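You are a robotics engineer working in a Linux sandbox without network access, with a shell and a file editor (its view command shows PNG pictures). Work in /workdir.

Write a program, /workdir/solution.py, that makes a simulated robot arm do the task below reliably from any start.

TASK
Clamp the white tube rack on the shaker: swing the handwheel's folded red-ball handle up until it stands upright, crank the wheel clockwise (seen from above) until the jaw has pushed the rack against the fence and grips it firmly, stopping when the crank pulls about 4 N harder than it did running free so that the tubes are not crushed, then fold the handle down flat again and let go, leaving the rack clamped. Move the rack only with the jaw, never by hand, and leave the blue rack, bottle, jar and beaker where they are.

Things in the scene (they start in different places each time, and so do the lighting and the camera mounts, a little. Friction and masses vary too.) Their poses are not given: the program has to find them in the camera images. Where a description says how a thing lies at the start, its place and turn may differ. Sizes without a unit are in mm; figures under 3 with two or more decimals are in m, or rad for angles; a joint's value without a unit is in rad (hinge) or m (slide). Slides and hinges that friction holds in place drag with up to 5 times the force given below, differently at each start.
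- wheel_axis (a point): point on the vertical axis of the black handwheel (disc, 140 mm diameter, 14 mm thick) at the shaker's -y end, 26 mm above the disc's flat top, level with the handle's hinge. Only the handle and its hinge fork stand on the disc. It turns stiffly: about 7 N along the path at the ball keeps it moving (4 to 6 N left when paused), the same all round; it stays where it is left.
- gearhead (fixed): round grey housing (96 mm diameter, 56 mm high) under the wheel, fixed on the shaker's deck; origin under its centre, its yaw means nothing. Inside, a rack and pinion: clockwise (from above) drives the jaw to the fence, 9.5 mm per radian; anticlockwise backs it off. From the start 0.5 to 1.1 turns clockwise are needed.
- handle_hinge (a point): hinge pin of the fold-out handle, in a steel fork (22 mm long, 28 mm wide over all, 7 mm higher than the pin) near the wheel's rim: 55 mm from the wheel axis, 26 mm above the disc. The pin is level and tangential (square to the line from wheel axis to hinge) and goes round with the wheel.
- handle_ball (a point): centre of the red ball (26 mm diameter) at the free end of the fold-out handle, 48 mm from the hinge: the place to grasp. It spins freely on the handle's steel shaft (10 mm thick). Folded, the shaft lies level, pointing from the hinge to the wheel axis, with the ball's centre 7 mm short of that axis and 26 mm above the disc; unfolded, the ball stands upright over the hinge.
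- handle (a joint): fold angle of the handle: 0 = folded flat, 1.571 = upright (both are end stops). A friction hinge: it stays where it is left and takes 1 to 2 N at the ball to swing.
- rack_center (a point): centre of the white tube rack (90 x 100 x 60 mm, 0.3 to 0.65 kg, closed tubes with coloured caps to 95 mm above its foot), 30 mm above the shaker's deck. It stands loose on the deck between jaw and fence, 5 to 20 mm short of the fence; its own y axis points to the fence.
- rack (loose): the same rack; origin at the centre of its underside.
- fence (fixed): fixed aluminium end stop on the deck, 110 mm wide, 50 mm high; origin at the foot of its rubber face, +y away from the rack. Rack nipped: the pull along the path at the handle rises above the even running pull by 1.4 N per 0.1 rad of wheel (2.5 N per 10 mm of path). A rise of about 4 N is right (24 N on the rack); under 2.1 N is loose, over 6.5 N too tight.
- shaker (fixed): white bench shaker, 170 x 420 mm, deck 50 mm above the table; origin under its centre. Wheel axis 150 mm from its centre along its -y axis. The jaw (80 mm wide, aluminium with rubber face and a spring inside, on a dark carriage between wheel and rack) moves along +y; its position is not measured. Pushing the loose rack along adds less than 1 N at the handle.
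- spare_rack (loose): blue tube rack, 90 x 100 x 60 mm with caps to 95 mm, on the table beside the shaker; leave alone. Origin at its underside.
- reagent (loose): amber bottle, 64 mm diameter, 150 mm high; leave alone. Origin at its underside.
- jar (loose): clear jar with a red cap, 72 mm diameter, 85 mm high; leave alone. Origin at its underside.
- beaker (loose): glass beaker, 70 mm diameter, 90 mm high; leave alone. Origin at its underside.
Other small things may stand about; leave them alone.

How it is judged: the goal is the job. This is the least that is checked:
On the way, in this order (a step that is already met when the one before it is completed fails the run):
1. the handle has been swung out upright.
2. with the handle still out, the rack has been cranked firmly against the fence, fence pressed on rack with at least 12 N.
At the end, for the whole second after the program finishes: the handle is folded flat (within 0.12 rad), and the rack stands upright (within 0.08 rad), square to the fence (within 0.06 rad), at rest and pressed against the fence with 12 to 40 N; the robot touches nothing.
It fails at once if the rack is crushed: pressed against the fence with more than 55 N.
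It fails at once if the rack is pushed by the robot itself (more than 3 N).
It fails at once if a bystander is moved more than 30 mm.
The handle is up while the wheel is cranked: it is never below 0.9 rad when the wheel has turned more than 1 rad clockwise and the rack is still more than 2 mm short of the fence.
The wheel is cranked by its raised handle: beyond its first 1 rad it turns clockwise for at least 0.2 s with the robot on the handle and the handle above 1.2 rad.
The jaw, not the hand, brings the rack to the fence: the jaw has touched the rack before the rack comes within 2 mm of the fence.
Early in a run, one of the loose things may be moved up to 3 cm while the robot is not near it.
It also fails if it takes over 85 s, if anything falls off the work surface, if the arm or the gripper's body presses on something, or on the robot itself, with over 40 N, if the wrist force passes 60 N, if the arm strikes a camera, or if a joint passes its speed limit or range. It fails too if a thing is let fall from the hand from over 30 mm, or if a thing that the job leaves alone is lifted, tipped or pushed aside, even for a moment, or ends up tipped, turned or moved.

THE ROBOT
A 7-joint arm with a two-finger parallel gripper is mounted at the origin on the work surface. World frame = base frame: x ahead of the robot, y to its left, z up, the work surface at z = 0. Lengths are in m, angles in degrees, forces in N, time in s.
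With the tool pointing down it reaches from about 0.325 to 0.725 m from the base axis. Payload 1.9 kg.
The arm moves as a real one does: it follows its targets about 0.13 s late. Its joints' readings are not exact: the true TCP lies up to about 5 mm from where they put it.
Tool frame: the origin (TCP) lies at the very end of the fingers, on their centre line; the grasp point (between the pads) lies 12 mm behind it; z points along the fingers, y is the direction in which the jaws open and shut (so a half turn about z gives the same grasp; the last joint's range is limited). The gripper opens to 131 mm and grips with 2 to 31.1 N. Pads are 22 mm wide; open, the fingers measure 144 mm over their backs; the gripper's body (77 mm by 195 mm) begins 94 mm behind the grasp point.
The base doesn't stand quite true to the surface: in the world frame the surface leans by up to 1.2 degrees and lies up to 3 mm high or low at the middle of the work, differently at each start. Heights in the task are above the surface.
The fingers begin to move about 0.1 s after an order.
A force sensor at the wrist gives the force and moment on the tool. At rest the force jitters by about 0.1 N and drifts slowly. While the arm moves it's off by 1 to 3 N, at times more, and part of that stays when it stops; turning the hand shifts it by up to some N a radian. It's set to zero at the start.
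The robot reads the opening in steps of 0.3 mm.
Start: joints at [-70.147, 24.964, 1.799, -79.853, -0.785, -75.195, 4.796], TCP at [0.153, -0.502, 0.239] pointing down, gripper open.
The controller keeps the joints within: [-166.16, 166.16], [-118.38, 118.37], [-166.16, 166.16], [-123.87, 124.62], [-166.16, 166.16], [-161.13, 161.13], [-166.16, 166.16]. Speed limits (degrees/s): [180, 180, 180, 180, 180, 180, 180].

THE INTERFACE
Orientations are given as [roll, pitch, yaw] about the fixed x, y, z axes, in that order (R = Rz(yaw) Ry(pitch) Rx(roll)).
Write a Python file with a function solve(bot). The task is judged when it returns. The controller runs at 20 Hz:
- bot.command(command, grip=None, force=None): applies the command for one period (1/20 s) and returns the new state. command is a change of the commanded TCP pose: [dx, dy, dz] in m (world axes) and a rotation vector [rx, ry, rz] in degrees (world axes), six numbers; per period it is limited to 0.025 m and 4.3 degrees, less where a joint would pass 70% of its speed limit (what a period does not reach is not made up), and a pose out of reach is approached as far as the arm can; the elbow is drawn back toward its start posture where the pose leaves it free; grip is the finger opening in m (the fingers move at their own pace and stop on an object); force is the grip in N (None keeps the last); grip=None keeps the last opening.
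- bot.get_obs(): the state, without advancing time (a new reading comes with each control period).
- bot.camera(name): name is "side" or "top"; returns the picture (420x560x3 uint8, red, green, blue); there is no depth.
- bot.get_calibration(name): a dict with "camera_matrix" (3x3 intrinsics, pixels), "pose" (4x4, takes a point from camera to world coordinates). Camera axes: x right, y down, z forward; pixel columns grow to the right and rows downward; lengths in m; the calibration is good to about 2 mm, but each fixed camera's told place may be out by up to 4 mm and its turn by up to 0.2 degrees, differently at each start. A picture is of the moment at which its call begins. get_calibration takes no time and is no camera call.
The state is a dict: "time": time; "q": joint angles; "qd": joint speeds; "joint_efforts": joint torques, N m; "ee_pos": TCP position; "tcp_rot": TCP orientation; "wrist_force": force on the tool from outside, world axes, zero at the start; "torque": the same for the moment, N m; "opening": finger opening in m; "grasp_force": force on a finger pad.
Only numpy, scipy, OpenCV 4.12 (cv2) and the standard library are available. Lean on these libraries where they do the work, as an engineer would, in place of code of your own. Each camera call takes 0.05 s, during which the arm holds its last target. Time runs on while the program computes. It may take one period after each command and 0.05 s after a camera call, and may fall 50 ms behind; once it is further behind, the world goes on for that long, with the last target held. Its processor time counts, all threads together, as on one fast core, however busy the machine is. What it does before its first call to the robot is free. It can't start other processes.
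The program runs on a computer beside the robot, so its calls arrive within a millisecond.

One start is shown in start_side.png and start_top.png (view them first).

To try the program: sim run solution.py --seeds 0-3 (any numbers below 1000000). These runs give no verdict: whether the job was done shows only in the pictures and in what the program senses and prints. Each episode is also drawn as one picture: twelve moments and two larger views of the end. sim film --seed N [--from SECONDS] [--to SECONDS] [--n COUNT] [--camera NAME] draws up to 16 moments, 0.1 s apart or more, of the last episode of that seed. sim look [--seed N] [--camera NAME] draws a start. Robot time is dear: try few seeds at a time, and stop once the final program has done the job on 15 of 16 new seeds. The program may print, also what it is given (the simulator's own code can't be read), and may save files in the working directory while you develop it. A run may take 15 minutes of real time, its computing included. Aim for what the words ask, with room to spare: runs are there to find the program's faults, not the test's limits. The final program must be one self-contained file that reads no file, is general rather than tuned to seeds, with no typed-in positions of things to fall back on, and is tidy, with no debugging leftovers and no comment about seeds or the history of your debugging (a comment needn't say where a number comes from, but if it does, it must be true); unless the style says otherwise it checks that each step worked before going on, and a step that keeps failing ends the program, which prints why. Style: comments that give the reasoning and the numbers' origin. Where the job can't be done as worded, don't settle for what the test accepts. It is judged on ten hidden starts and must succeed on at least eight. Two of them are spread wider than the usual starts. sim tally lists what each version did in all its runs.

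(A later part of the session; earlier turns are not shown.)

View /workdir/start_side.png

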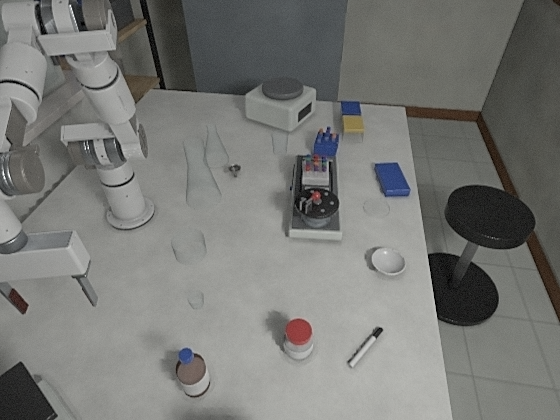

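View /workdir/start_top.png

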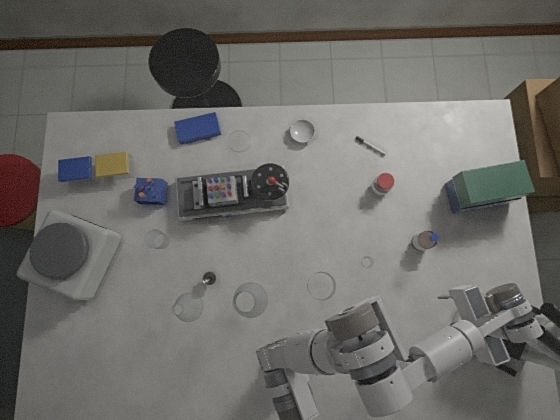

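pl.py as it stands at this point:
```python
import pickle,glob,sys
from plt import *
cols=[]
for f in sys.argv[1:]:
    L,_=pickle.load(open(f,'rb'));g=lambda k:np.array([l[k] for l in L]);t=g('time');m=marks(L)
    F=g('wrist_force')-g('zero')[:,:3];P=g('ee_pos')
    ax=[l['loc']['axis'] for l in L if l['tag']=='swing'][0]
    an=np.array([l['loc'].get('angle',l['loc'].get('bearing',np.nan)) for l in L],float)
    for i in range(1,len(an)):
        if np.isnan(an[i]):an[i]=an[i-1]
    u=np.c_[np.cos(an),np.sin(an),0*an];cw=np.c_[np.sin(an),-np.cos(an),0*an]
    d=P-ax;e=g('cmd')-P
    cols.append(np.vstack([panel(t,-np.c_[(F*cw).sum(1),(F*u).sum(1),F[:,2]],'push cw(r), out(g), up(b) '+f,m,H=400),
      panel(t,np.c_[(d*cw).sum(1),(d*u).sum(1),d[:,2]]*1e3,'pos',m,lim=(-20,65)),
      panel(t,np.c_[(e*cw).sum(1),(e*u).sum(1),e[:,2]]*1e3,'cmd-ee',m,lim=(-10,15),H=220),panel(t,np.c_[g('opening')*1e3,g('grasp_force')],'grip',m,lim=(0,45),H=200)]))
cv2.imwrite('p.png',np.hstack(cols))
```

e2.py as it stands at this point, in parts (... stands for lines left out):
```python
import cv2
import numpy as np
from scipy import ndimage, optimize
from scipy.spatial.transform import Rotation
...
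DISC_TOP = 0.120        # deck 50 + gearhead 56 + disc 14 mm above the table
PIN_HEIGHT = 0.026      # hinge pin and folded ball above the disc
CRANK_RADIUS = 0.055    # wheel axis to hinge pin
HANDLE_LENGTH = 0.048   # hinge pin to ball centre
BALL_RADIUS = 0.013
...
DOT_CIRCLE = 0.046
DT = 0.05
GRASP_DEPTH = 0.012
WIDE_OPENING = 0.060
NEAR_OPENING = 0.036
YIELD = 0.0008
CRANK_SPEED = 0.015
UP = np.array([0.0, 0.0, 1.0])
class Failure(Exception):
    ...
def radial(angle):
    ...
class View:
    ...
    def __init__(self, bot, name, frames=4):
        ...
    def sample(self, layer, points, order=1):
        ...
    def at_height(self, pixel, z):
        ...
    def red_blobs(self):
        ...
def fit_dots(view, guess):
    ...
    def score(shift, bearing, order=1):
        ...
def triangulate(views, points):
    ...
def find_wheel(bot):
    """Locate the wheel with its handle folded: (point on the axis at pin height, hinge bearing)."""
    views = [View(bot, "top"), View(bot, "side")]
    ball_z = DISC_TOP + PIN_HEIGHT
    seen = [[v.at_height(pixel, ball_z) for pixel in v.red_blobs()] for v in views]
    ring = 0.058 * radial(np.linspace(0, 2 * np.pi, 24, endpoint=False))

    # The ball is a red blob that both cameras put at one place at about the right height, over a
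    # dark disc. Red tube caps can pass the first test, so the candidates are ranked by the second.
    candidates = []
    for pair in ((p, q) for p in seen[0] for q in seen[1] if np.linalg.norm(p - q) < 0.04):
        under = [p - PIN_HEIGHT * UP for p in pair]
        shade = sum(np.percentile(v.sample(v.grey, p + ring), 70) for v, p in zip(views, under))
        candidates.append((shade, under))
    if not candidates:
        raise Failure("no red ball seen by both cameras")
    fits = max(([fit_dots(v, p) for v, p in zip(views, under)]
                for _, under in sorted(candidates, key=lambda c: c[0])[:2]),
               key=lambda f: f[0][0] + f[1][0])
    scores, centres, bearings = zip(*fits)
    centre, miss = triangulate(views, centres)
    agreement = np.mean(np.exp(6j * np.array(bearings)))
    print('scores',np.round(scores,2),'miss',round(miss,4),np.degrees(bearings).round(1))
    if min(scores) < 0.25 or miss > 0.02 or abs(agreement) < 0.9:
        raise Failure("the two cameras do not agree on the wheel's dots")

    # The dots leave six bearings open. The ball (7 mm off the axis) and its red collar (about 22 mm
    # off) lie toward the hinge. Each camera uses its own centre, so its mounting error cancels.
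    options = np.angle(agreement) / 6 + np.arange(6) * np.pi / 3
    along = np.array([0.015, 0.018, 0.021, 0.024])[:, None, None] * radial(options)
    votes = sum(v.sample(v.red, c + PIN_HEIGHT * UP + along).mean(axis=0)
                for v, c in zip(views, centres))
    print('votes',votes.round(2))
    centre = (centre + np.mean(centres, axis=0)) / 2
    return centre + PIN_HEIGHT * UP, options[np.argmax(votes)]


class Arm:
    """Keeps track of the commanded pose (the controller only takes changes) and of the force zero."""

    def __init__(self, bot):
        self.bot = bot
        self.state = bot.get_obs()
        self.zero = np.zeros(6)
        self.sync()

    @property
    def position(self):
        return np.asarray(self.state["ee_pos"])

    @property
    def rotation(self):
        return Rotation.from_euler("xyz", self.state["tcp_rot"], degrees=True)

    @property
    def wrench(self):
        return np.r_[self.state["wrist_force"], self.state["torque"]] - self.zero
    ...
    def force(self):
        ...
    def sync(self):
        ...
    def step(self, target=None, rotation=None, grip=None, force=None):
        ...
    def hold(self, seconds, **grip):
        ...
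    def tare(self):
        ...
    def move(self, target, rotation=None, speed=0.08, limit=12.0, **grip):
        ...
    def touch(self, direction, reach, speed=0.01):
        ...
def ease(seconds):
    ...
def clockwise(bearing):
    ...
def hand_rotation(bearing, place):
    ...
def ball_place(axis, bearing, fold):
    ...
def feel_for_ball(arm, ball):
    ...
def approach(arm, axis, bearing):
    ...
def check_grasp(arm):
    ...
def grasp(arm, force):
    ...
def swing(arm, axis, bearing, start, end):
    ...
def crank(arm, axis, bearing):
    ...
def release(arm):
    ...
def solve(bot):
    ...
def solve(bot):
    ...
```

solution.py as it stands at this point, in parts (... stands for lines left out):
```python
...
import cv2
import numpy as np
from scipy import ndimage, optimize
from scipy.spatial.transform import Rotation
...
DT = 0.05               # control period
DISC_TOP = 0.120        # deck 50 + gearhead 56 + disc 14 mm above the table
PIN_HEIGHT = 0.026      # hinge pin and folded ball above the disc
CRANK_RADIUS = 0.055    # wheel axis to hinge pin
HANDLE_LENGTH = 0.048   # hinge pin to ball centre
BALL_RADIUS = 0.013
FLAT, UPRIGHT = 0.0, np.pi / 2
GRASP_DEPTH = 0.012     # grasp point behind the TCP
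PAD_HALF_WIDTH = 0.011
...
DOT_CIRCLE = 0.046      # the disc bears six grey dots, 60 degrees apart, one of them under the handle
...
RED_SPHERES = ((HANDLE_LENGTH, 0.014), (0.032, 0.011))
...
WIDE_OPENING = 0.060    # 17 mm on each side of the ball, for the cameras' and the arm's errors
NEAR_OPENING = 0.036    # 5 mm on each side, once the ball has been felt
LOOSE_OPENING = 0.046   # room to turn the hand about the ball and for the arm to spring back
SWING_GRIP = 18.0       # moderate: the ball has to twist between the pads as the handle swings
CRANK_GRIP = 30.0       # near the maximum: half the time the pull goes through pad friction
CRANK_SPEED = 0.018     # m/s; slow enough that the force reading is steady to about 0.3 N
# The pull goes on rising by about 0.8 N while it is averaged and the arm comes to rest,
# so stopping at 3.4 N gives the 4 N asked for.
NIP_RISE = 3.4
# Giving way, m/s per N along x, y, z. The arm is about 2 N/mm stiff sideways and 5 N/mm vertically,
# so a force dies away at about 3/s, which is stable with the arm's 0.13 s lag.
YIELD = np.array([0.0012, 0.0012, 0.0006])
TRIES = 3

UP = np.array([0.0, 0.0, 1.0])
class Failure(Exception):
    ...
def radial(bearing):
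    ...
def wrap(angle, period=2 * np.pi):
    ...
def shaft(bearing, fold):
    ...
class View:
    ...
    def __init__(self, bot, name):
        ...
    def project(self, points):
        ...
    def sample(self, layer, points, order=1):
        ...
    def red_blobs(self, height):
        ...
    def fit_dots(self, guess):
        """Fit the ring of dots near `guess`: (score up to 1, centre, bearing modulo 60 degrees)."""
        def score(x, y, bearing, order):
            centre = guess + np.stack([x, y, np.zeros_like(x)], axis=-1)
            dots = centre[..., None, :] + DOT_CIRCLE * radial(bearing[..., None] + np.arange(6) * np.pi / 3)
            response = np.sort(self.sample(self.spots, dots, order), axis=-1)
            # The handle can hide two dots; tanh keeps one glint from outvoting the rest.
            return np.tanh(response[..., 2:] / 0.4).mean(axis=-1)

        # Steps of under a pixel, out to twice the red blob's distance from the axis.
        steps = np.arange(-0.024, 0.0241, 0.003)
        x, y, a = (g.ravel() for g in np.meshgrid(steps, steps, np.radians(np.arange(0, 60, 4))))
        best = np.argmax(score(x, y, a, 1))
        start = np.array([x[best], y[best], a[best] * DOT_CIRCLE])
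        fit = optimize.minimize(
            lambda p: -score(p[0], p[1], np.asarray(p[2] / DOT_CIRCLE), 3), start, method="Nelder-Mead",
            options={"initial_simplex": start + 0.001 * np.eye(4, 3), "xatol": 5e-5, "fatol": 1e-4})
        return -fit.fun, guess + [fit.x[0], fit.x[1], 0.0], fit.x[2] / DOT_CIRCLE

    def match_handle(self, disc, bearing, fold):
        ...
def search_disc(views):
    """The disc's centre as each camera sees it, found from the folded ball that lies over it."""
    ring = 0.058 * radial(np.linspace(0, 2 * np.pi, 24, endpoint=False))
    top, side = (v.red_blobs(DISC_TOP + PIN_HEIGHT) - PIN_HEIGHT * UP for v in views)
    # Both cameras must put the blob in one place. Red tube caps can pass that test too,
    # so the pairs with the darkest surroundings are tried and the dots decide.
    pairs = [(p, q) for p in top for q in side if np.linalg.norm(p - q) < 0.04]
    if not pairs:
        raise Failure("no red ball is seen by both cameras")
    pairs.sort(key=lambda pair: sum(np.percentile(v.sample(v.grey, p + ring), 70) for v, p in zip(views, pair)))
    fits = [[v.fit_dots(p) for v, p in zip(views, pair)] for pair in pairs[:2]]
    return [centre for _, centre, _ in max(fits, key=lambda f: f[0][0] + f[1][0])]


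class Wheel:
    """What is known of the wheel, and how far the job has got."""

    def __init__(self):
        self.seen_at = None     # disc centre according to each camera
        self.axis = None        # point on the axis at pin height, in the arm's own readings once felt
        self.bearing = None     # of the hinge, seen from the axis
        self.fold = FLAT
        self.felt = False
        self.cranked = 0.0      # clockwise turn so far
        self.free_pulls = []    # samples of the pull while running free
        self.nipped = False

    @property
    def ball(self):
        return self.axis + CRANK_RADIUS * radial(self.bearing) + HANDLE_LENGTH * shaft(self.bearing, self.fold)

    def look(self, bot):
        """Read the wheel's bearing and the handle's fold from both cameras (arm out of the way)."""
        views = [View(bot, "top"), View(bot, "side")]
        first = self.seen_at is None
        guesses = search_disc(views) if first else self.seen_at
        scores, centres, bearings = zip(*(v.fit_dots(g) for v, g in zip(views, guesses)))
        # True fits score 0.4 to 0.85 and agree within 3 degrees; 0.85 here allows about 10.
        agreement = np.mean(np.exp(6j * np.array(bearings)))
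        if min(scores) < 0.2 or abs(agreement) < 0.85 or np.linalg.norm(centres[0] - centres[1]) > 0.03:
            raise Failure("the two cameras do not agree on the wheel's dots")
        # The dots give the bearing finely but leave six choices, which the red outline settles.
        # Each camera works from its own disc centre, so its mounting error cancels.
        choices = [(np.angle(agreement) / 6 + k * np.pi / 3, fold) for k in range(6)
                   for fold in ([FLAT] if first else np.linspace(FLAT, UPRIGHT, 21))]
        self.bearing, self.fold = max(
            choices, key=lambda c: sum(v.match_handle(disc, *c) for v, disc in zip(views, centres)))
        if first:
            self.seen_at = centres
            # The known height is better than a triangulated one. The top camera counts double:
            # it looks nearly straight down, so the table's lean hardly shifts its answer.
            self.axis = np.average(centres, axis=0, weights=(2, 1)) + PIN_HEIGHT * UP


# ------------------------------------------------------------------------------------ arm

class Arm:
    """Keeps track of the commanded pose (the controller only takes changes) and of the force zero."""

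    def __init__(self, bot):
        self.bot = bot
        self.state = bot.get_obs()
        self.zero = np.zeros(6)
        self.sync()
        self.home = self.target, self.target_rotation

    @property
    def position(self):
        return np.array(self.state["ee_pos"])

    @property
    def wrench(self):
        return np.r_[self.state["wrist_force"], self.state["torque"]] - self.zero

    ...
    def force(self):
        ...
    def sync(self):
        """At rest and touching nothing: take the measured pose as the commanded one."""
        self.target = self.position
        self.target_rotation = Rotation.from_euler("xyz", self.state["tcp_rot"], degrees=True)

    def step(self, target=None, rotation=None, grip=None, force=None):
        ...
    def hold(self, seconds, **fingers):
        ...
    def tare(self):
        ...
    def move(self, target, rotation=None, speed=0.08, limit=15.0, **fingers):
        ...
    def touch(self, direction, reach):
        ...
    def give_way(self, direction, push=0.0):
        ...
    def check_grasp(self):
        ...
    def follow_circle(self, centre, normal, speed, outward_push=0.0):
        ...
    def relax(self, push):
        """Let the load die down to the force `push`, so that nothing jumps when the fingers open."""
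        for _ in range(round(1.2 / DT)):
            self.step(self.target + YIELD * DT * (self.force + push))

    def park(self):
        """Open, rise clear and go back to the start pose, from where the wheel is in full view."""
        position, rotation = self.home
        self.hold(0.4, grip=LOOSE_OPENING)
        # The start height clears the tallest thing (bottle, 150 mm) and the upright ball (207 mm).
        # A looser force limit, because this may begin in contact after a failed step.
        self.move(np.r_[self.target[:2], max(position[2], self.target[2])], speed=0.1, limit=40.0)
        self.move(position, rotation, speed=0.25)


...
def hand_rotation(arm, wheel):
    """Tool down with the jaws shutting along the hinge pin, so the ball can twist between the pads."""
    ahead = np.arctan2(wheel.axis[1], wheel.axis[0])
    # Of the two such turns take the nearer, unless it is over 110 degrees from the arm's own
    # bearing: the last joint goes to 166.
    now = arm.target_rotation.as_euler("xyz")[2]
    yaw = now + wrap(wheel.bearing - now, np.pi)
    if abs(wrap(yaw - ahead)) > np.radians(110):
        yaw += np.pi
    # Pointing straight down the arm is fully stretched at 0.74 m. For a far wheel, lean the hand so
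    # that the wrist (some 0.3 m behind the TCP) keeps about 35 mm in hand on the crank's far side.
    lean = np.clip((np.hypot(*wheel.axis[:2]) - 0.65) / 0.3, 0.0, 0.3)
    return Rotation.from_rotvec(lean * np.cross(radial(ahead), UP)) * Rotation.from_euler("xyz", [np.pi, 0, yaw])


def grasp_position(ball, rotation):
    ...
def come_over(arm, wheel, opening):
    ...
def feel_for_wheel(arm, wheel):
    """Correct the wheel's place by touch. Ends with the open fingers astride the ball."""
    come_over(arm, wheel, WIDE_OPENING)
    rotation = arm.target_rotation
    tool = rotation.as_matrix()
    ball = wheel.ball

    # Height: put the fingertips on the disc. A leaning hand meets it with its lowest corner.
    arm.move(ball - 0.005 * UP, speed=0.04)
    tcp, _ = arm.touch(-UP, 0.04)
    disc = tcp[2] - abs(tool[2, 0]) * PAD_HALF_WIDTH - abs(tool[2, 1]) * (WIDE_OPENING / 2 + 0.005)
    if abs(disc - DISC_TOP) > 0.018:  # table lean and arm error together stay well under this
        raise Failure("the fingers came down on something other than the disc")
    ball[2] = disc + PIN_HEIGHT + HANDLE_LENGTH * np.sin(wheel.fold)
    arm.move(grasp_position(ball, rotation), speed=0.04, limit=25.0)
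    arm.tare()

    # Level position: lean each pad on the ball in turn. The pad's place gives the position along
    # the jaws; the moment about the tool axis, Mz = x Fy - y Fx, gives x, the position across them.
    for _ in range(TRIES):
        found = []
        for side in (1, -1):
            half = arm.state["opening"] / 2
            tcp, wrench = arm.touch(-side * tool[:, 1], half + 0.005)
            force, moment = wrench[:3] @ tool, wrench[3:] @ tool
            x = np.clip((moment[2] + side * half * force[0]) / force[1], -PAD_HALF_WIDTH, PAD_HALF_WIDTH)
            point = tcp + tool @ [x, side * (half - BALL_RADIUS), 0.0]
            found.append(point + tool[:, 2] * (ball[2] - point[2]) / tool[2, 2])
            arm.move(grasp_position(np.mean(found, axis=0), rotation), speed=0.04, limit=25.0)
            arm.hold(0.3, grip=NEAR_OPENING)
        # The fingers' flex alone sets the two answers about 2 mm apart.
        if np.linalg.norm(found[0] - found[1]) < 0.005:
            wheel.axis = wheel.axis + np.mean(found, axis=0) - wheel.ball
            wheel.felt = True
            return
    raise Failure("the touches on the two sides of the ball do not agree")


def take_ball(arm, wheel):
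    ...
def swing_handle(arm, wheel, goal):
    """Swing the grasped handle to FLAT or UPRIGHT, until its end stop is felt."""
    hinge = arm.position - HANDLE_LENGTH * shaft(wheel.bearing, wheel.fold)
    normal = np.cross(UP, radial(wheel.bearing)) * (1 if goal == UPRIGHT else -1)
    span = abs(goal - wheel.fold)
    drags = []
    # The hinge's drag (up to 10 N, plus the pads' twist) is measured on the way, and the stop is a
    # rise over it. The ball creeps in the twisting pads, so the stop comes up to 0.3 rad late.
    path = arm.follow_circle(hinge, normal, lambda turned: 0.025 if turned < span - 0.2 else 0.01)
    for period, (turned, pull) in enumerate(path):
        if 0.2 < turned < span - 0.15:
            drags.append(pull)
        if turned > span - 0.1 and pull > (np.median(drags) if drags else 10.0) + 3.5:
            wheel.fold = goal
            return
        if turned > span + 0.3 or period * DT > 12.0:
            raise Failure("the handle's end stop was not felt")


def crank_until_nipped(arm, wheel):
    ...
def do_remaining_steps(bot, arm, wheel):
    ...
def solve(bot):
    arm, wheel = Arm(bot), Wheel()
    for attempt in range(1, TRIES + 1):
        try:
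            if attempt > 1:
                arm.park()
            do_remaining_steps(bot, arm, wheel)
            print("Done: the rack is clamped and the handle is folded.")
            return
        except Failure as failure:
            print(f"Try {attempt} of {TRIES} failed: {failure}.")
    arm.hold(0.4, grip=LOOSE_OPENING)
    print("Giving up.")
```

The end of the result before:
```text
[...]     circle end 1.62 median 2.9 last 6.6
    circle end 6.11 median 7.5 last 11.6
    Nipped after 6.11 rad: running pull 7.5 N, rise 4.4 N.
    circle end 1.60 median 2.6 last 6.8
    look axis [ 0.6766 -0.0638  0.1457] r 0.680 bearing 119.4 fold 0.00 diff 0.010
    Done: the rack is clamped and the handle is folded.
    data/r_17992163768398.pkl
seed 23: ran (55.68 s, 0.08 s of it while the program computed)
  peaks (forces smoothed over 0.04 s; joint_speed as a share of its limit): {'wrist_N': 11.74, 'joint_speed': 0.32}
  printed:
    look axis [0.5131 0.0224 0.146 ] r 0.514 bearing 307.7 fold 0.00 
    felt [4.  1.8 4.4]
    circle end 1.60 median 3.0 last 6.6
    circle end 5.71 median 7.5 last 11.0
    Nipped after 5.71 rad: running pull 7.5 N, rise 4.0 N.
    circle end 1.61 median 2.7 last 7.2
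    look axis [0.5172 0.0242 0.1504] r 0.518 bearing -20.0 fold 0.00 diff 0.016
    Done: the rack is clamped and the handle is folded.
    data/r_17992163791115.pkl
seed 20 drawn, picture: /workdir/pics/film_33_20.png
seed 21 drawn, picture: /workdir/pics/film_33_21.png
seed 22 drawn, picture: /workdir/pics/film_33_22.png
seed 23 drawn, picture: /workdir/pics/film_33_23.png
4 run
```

```bash
cd /workdir; python3 pl.py data/r_17992163768398.pkl data/r_17992163791115.pkl; sim film --seed 22 --from 8 --to 58 --n 12
```

View /workdir/p.png

View /workdir/pics/film_33_22.png

```text
picture: /workdir/pics/part_0_22.png
```

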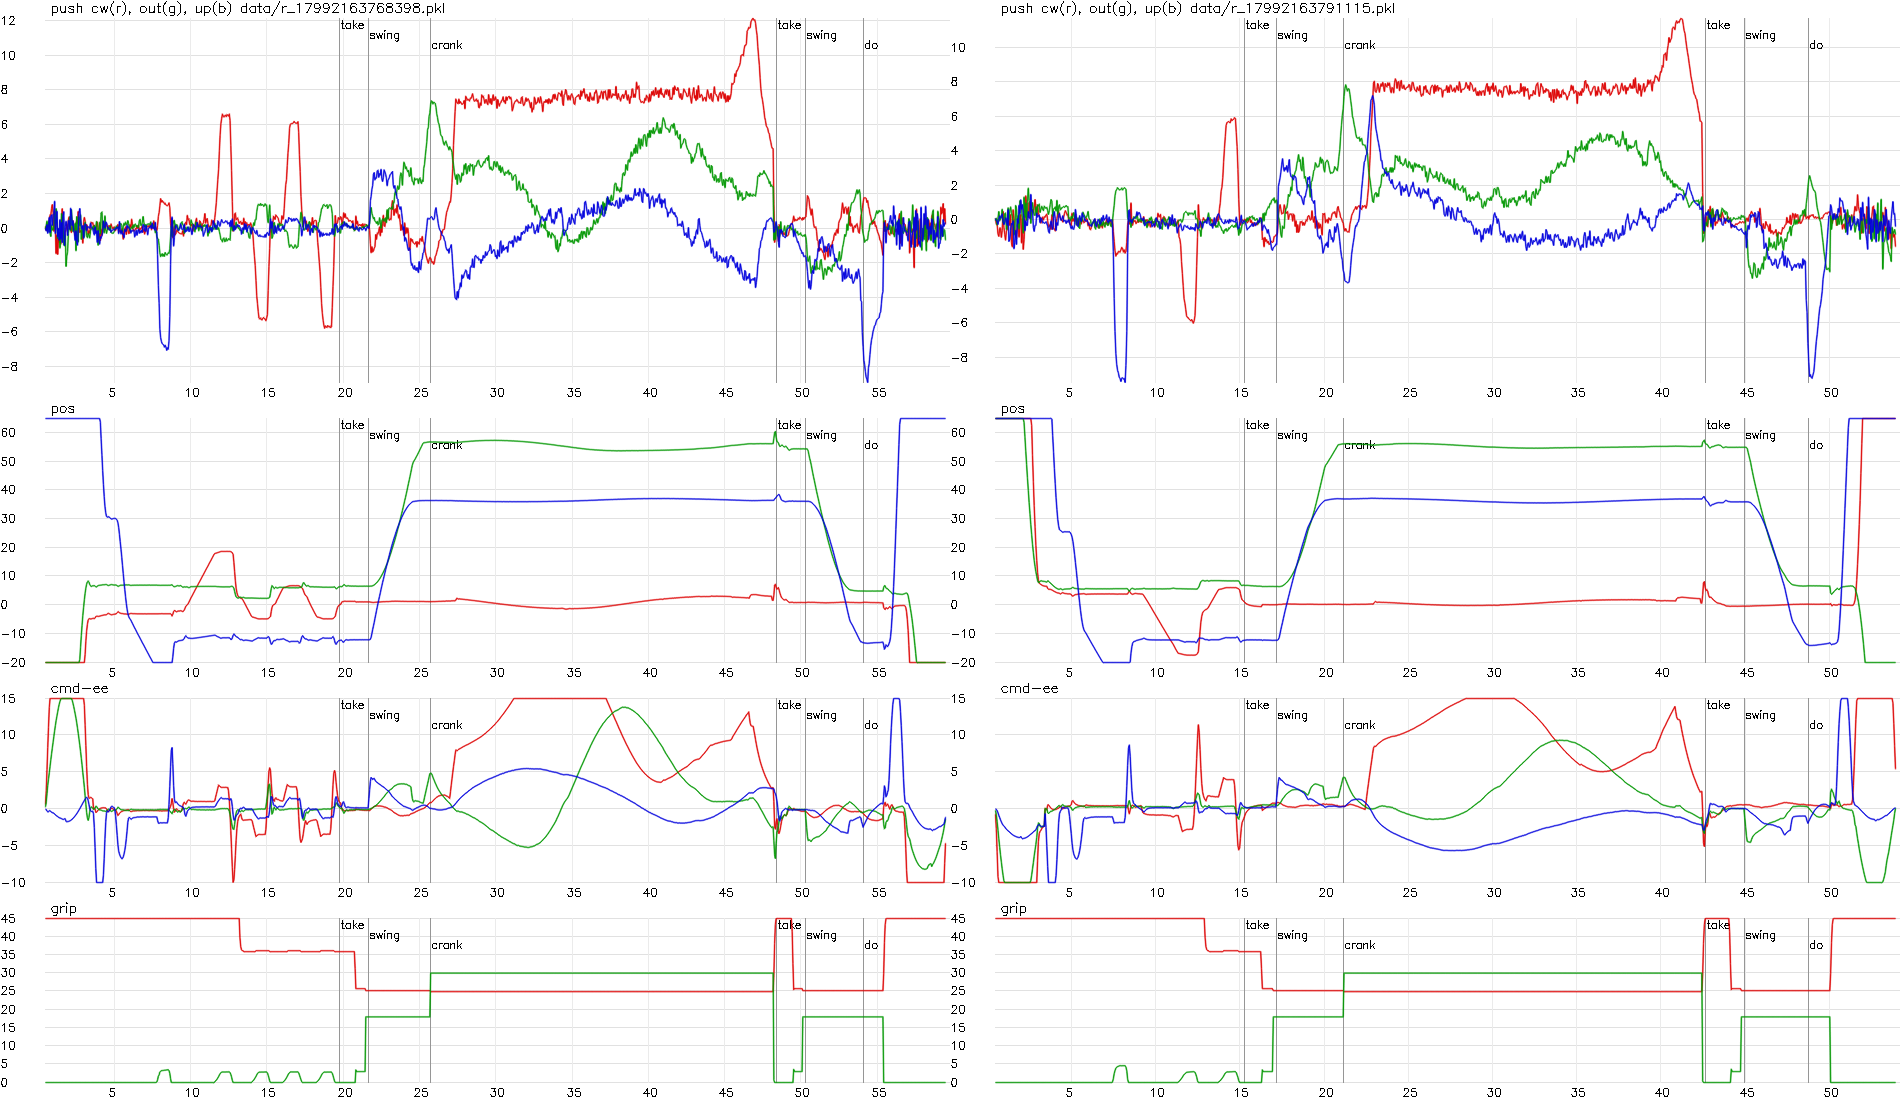

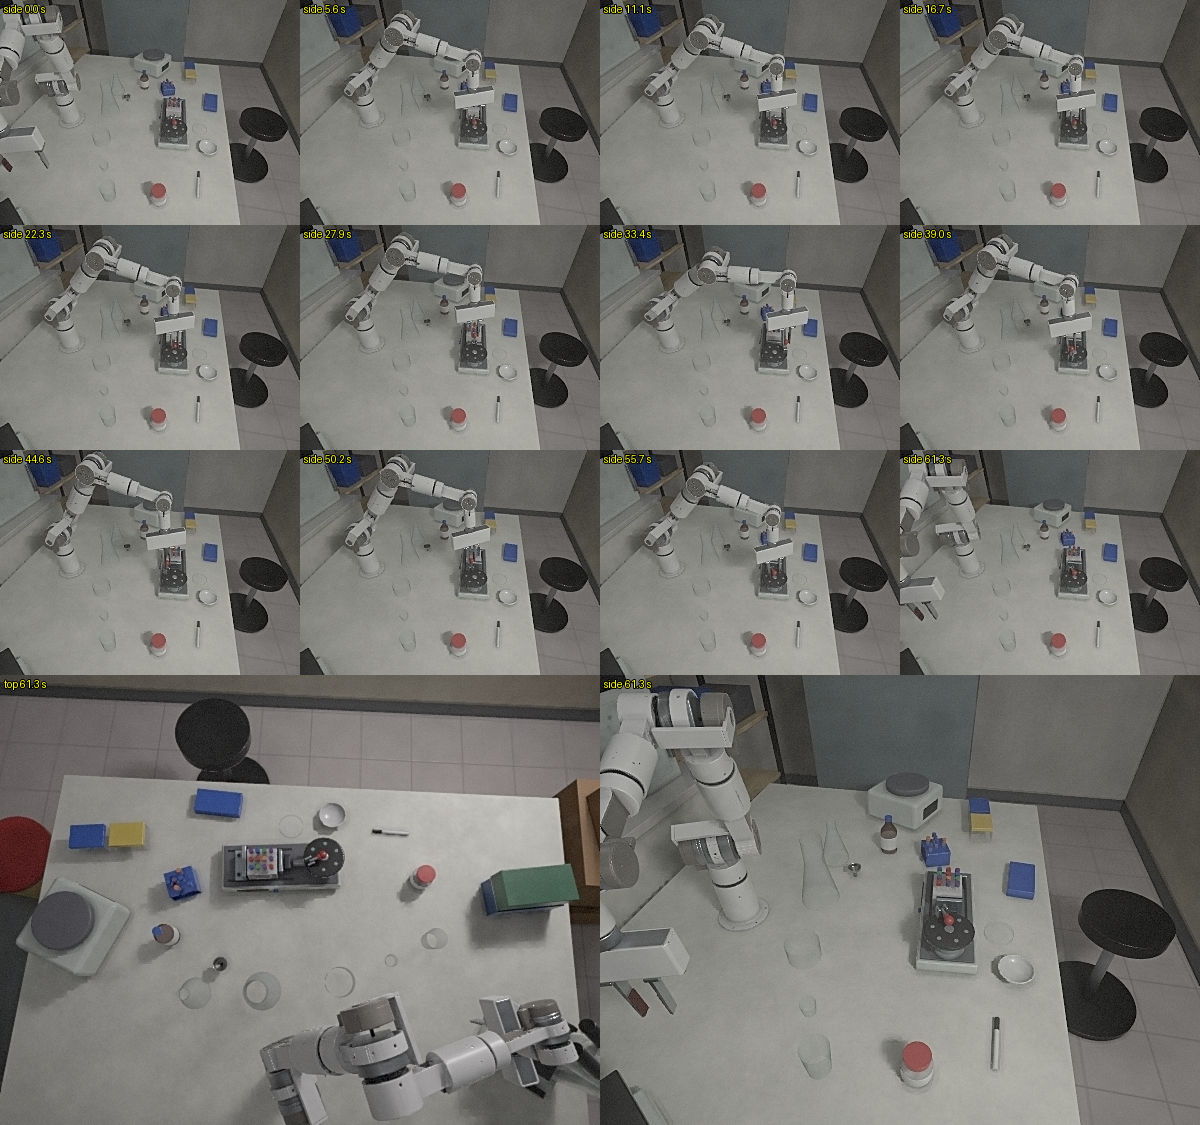

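```bash
cd /workdir; python3 - <<'E'
s=open('solution.py').read()
def rep(a,b):
    global s
    assert s.count(a)==1,a
    s=s.replace(a,b)
rep('''    @property
    def wrench(self):''','''    @property
    def rotation(self):
        return Rotation.from_euler("xyz", self.state["tcp_rot"], degrees=True)

    @property
    def wrench(self):''')
rep('''        self.target = self.position
        self.target_rotation = Rotation.from_euler("xyz", self.state["tcp_rot"], degrees=True)
''','''        self.target, self.target_rotation = self.position, self.rotation
''')
rep('''        for _ in range(round(1.2 / DT)):
            self.step(self.target + YIELD * DT * (self.force + push))
''','''        for period in range(round(3.0 / DT)):
            if period * DT > 0.4 and np.linalg.norm(self.force + push) < 1.0:
                return
            self.step(self.target + YIELD * DT * (self.force + push))
''')
rep('''            force, moment = wrench[:3] @ tool, wrench[3:] @ tool
''','''            # In the hand's measured frame: it bends under the touch, which would leak Mx into Mz.
            force, moment = arm.rotation.inv().apply(wrench.reshape(2, 3))
''')
rep('''        # The fingers' flex alone sets the two answers about 2 mm apart.
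        if np.linalg.norm(found[0] - found[1]) < 0.005:''','''        # Flex and sensor noise alone set the two answers a few mm apart.
        if np.linalg.norm(found[0] - found[1]) < 0.006:''')
rep('''        self.hold(0.4, grip=LOOSE_OPENING)
        # The start''','''        self.hold(0.4, grip=WIDE_OPENING)
        # The start''')
rep('''    arm.hold(0.4, grip=LOOSE_OPENING)
    print("Giving''','''    arm.hold(0.4, grip=WIDE_OPENING)
    print("Giving''')
open('solution.py','w').write(s)
E
cat > inj.txt <<'E'
_fc2=Arm.follow_circle
_n=[0]
def _c2(s,*a):
    _n[0]+=1;k=_n[0]
    for x in _fc2(s,*a):
        if k==WHICH and x[0]>AT: s.hold(.3,grip=.04)
        yield x
Arm.follow_circle=_c2
E
(cat solution.py wrap.txt; echo "WHICH,AT=2,2.0"; cat inj.txt) > f1.py
(sed 's/- 0.65) \/ 0.3, 0.0, 0.3)/- 0.65) \/ 0.3, 0.2, 0.3)/' solution.py; cat wrap.txt; echo "WHICH,AT=3,0.7"; cat inj.txt) > f2.py
sim run f1.py --seeds 2; sim run f2.py --seeds 3
```

```text
seed 2: ran (76.03 s, 0.18 s of it while the program computed)
  peaks (forces smoothed over 0.04 s; joint_speed as a share of its limit): {'wrist_N': 15.57, 'joint_speed': 0.34}
  printed:
    look axis [ 0.6118 -0.0697  0.146 ] r 0.616 bearing 34.3 fold 0.00 
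    felt [-1.9 -1.7  0.7]
    circle end 1.63 median 5.1 last 8.9
    circle end 2.01 median 7.2 last 7.5
    Try 1 of 3 failed: the ball is not between the pads.
    look axis [ 0.6099 -0.0714  0.1467] r 0.614 bearing 278.5 fold 1.57 diff -0.015
    circle end 0.02 median 7.2 last 13.7
    circle end 3.40 median 7.7 last 11.5
    Nipped after 5.40 rad: running pull 7.5 N, rise 4.2 N.
    circle end 1.63 median 4.3 last 8.4
    look axis [ 0.6099 -0.0714  0.1467] r 0.614 bearing 83.3 fold 0.00 diff 0.012
    Done: the rack is clamped and the handle is folded.
    data/r_17992165541612.pkl
seed 2 drawn, picture: /workdir/pics/film_34_2.png
1 run
seed 3: ran (68.78 s, 0.17 s of it while the program computed)
  peaks (forces smoothed over 0.04 s; joint_speed as a share of its limit): {'wrist_N': 13.46, 'joint_speed': 0.35}
  printed:
    look axis [ 0.6302 -0.2198  0.146 ] r 0.667 bearing 164.7 fold 0.00 
    felt [-0.3  0.5 -0. ]
    circle end 1.64 median 5.8 last 9.7
    circle end 4.63 median 7.6 last 11.9
    Nipped after 4.63 rad: running pull 7.6 N, rise 4.6 N.
    circle end 0.71 median 5.3 last 5.3
    Try 1 of 3 failed: the ball is not between the pads.
    look axis [ 0.6298 -0.2193  0.146 ] r 0.667 bearing 258.3 fold 0.86 diff 0.006
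    circle end 0.88 median 5.4 last 9.7
    look axis [ 0.6298 -0.2193  0.146 ] r 0.667 bearing 258.1 fold 0.08 diff -0.003
    Done: the rack is clamped and the handle is folded.
    data/r_17992166623435.pkl
seed 3 drawn, picture: /workdir/pics/film_35_3.png
1 run
```

```bash
cd /workdir; python3 - <<'E'
s=open('solution.py').read()
def rep(a,b):
    global s
    assert s.count(a)==1,a
    s=s.replace(a,b)
rep("Steps of under a pixel","Steps of about a pixel")
rep("so the stop comes up to 0.3 rad late.","so the stop comes late; 0.3 rad is allowed.")
rep("gives the 4 N asked for.","gives about the 4 N asked for.")
open('solution.py','w').write(s)
import pickle,numpy as np
L,_=pickle.load(open('data/r_17992163768398.pkl','rb'));print('q4 max on far wheel',max(l['q'][3] for l in L))
E
sim run solution.py --seeds 100-107
```

```text
q4 max on far wheel -39.51649136183745
seed 100: ran (60.65 s)
  peaks (forces smoothed over 0.04 s; joint_speed as a share of its limit): {'wrist_N': 12.91, 'joint_speed': 0.34}
  printed:
    Nipped after 5.05 rad: running pull 7.5 N, rise 4.5 N.
    Done: the rack is clamped and the handle is folded.
seed 101: ran (61.35 s)
  peaks (forces smoothed over 0.04 s; joint_speed as a share of its limit): {'wrist_N': 12.78, 'joint_speed': 0.3}
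  printed:
    Nipped after 5.91 rad: running pull 7.5 N, rise 4.1 N.
    Done: the rack is clamped and the handle is folded.
seed 102: ran (58.06 s, 0.06 s of it while the program computed)
  peaks (forces smoothed over 0.04 s; joint_speed as a share of its limit): {'wrist_N': 12.54, 'joint_speed': 0.36}
  printed:
    Nipped after 4.71 rad: running pull 7.6 N, rise 4.0 N.
    Done: the rack is clamped and the handle is folded.
seed 103: ran (54.35 s, 0.05 s of it while the program computed)
  peaks (forces smoothed over 0.04 s; joint_speed as a share of its limit): {'wrist_N': 12.0, 'joint_speed': 0.33}
  printed:
    Nipped after 3.71 rad: running pull 7.5 N, rise 4.0 N.
    Done: the rack is clamped and the handle is folded.
seed 104: ran (60.5 s)
  peaks (forces smoothed over 0.04 s; joint_speed as a share of its limit): {'wrist_N': 12.49, 'joint_speed': 0.34}
  printed:
    Nipped after 5.46 rad: running pull 7.6 N, rise 4.0 N.
    Done: the rack is clamped and the handle is folded.
seed 105: ran (54.45 s, 0.05 s of it while the program computed)
  peaks (forces smoothed over 0.04 s; joint_speed as a share of its limit): {'wrist_N': 12.55, 'joint_speed': 0.34}
  printed:
    Nipped after 4.07 rad: running pull 7.6 N, rise 4.5 N.
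    Done: the rack is clamped and the handle is folded.
seed 106: ran (55.8 s)
  peaks (forces smoothed over 0.04 s; joint_speed as a share of its limit): {'wrist_N': 12.73, 'joint_speed': 0.33}
  printed:
    Nipped after 3.81 rad: running pull 7.6 N, rise 3.6 N.
    Done: the rack is clamped and the handle is folded.
seed 107: ran (54.35 s, 0.05 s of it while the program computed)
  peaks (forces smoothed over 0.04 s; joint_speed as a share of its limit): {'wrist_N': 11.77, 'joint_speed': 0.32}
  printed:
    Nipped after 3.68 rad: running pull 7.5 N, rise 4.1 N.
    Done: the rack is clamped and the handle is folded.
seed 100 drawn, picture: /workdir/pics/film_43_100.png
seed 101 drawn, picture: /workdir/pics/film_43_101.png
seed 102 drawn, picture: /workdir/pics/film_43_102.png
seed 103 drawn, picture: /workdir/pics/film_43_103.png
seed 104 drawn, picture: /workdir/pics/film_43_104.png
seed 105 drawn, picture: /workdir/pics/film_43_105.png
seed 106 drawn, picture: /workdir/pics/film_43_106.png
seed 107 drawn, picture: /workdir/pics/film_43_107.png
8 run
```

```bash
cd /workdir; sim run solution.py --seeds 108-115 | grep -v drawn; sim tally
python3 - <<'E'
import cv2,glob,numpy as np
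T=[]
for s in range(100,116):
    im=cv2.imread(glob.glob(f'pics/film_*_{s}.png')[0]);a=im[675:,:600][120:280,190:420];b=im[675:,600:][130:370,220:420]
    t=np.hstack([cv2.resize(a,(460,320),interpolation=cv2.INTER_CUBIC),cv2.resize(b,(267,320),interpolation=cv2.INTER_CUBIC)]);cv2.putText(t,str(s),(5,20),0,.7,(0,0,255),2);T.append(t)
for k in (0,1): cv2.imwrite(f'end{k}.png',np.vstack([np.hstack(T[8*k+i:8*k+i+2]) for i in range(0,8,2)]))
E
```

View /workdir/end0.png

View /workdir/end1.png

```text
seed 108: ran (57.22 s, 0.07 s of it while the program computed)
  peaks (forces smoothed over 0.04 s; joint_speed as a share of its limit): {'wrist_N': 12.74, 'joint_speed': 0.42}
  printed:
    Nipped after 3.70 rad: running pull 7.5 N, rise 4.6 N.
    Done: the rack is clamped and the handle is folded.
seed 109: ran (59.06 s, 0.06 s of it while the program computed)
  peaks (forces smoothed over 0.04 s; joint_speed as a share of its limit): {'wrist_N': 13.76, 'joint_speed': 0.36}
  printed:
    Nipped after 4.00 rad: running pull 7.5 N, rise 4.1 N.
    Done: the rack is clamped and the handle is folded.
seed 110: ran (60.95 s)
  peaks (forces smoothed over 0.04 s; joint_speed as a share of its limit): {'wrist_N': 13.34, 'joint_speed': 0.33}
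  printed:
    Nipped after 5.79 rad: running pull 7.6 N, rise 4.0 N.
    Done: the rack is clamped and the handle is folded.
seed 111: ran (55.45 s)
  peaks (forces smoothed over 0.04 s; joint_speed as a share of its limit): {'wrist_N': 11.6, 'joint_speed': 0.35}
  printed:
    Nipped after 3.75 rad: running pull 7.6 N, rise 3.7 N.
    Done: the rack is clamped and the handle is folded.
seed 112: ran (58.05 s)
  peaks (forces smoothed over 0.04 s; joint_speed as a share of its limit): {'wrist_N': 12.39, 'joint_speed': 0.36}
  printed:
    Nipped after 4.75 rad: running pull 7.5 N, rise 4.0 N.
    Done: the rack is clamped and the handle is folded.
seed 113: ran (60.81 s, 0.06 s of it while the program computed)
  peaks (forces smoothed over 0.04 s; joint_speed as a share of its limit): {'wrist_N': 12.3, 'joint_speed': 0.3}
  printed:
    Nipped after 6.11 rad: running pull 7.5 N, rise 4.1 N.
    Done: the rack is clamped and the handle is folded.
seed 114: ran (58.35 s, 0.05 s of it while the program computed)
  peaks (forces smoothed over 0.04 s; joint_speed as a share of its limit): {'wrist_N': 13.16, 'joint_speed': 0.34}
  printed:
    Nipped after 5.20 rad: running pull 7.6 N, rise 4.5 N.
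    Done: the rack is clamped and the handle is folded.
seed 115: ran (58.46 s, 0.06 s of it while the program computed)
  peaks (forces smoothed over 0.04 s; joint_speed as a share of its limit): {'wrist_N': 11.81, 'joint_speed': 0.36}
  printed:
    Nipped after 3.76 rad: running pull 7.4 N, rise 4.0 N.
    Done: the rack is clamped and the handle is folded.
8 run
version 1, cap.py: 8 runs, on seeds 0-7; peak wrist force 0 N, highest fall 0 mm, largest shift of a thing to be left alone 0 mm
version 2, e1.py: 2 runs, on seeds 0-1; peak wrist force 9 N, highest fall 0 mm, largest shift of a thing to be left alone 0 mm
version 3, dev.py: 2 runs, on seeds 0-1; peak wrist force 12 N, highest fall 0 mm, largest shift of a thing to be left alone 0 mm
version 4, cap.py: 16 runs, on seeds 10-25; peak wrist force 0 N, highest fall 0 mm, largest shift of a thing to be left alone 0 mm
version 5, e2.py: 1 runs, on seeds 1; peak wrist force 1 N, highest fall 0 mm, largest shift of a thing to be left alone 0 mm
version 6, dev.py: 4 runs, on seeds 20-23; peak wrist force 12 N, highest fall 0 mm, largest shift of a thing to be left alone 0 mm
version 7, f1.py: 1 runs, on seeds 2; peak wrist force 16 N, highest fall 0 mm, largest shift of a thing to be left alone 0 mm
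version 8, f2.py: 1 runs, on seeds 3; peak wrist force 14 N, highest fall 0 mm, largest shift of a thing to be left alone 0 mm
version 9, solution.py as it stands: 16 runs, on seeds 100-115; peak wrist force 14 N, highest fall 0 mm, largest shift of a thing to be left alone 0 mm
```

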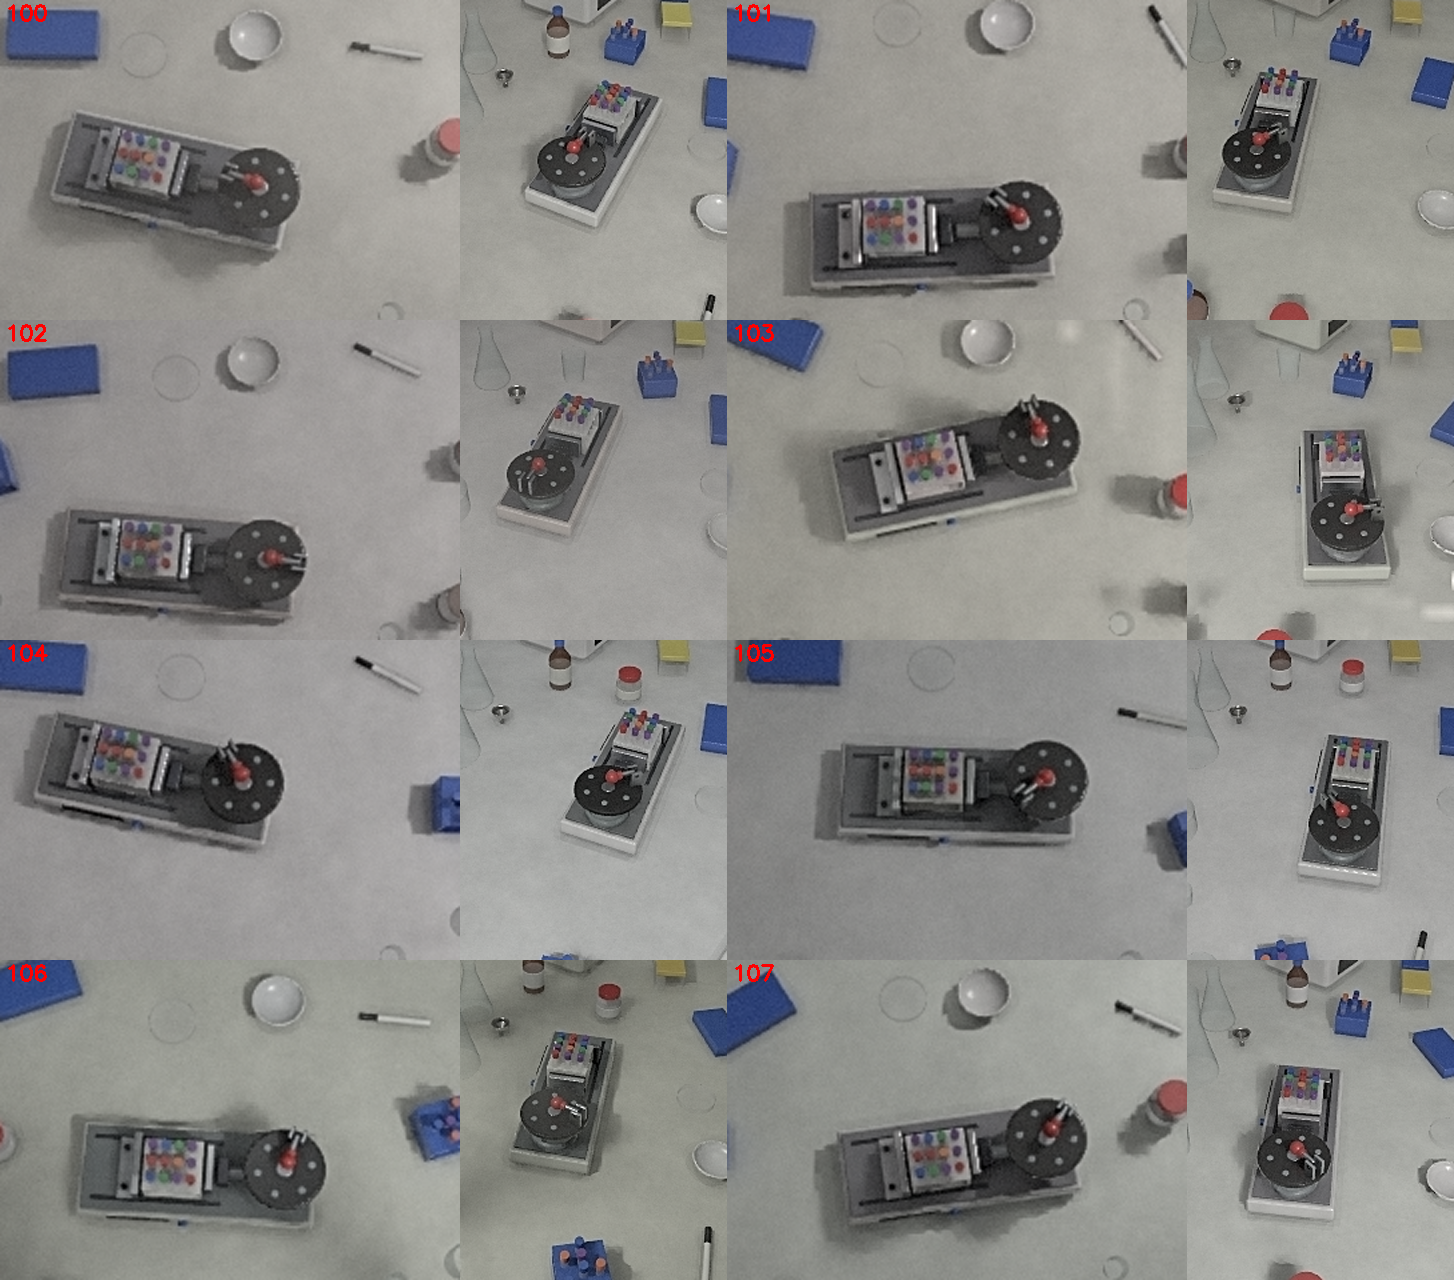

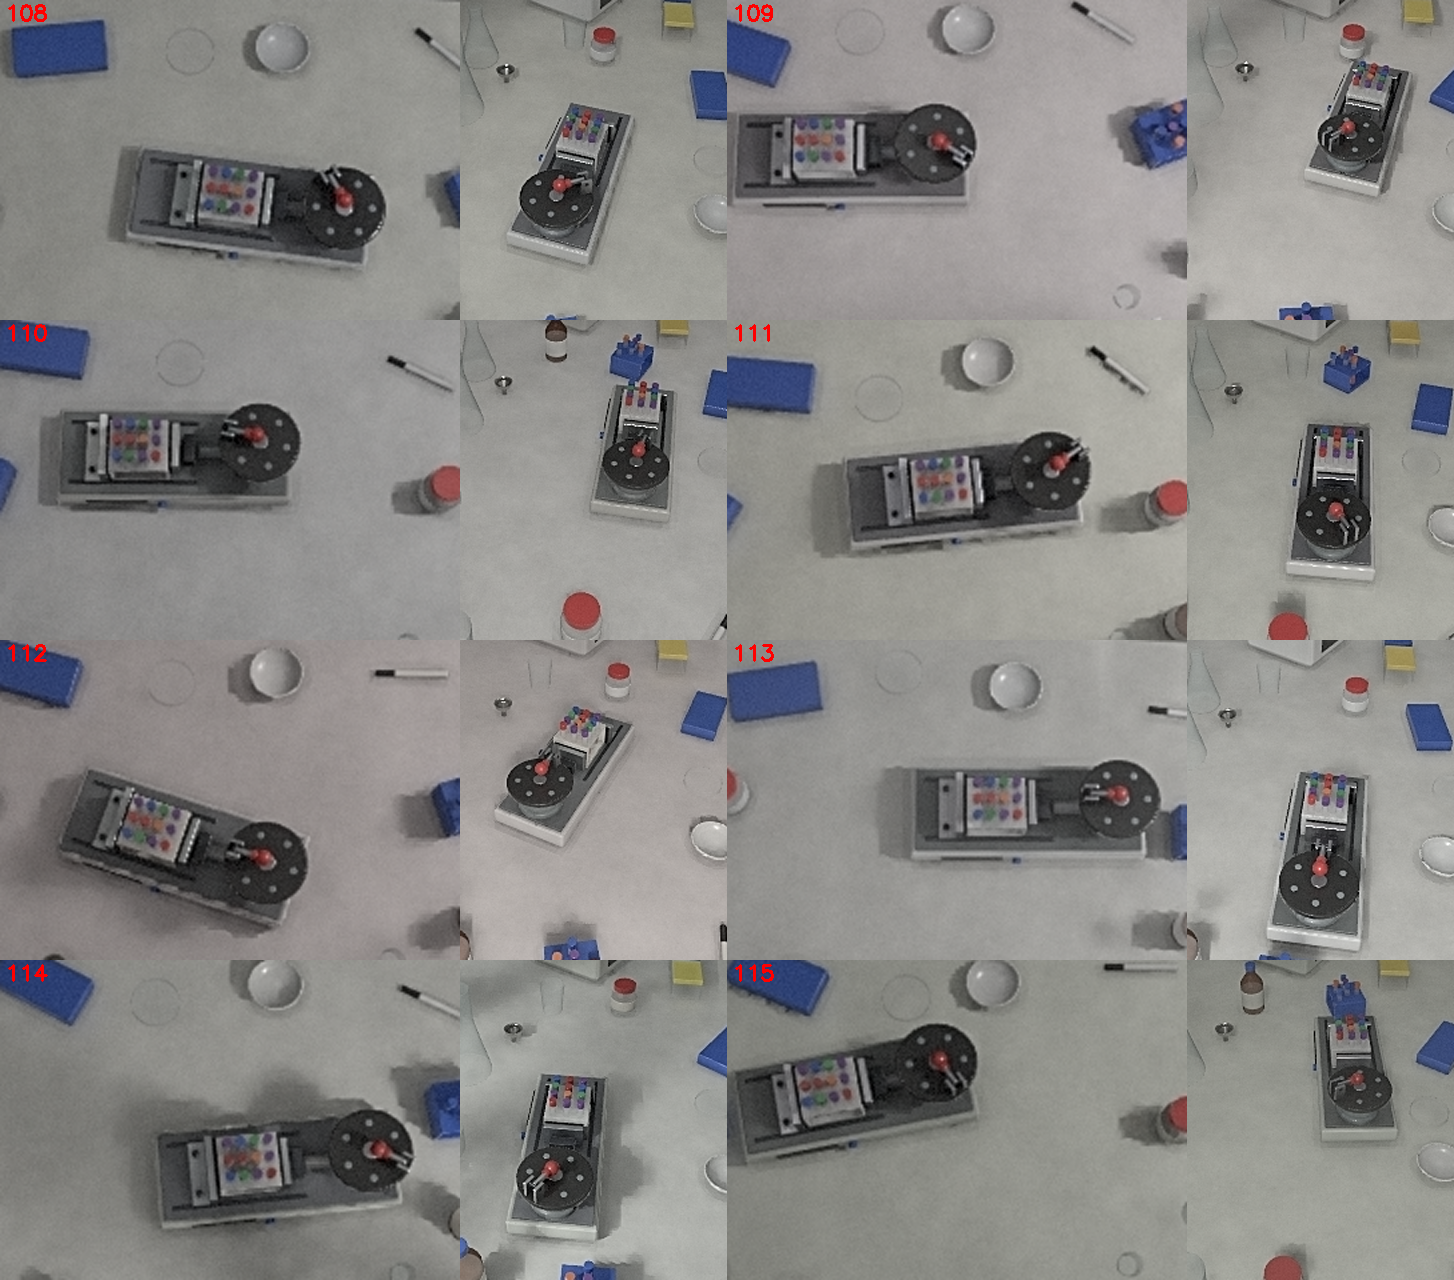

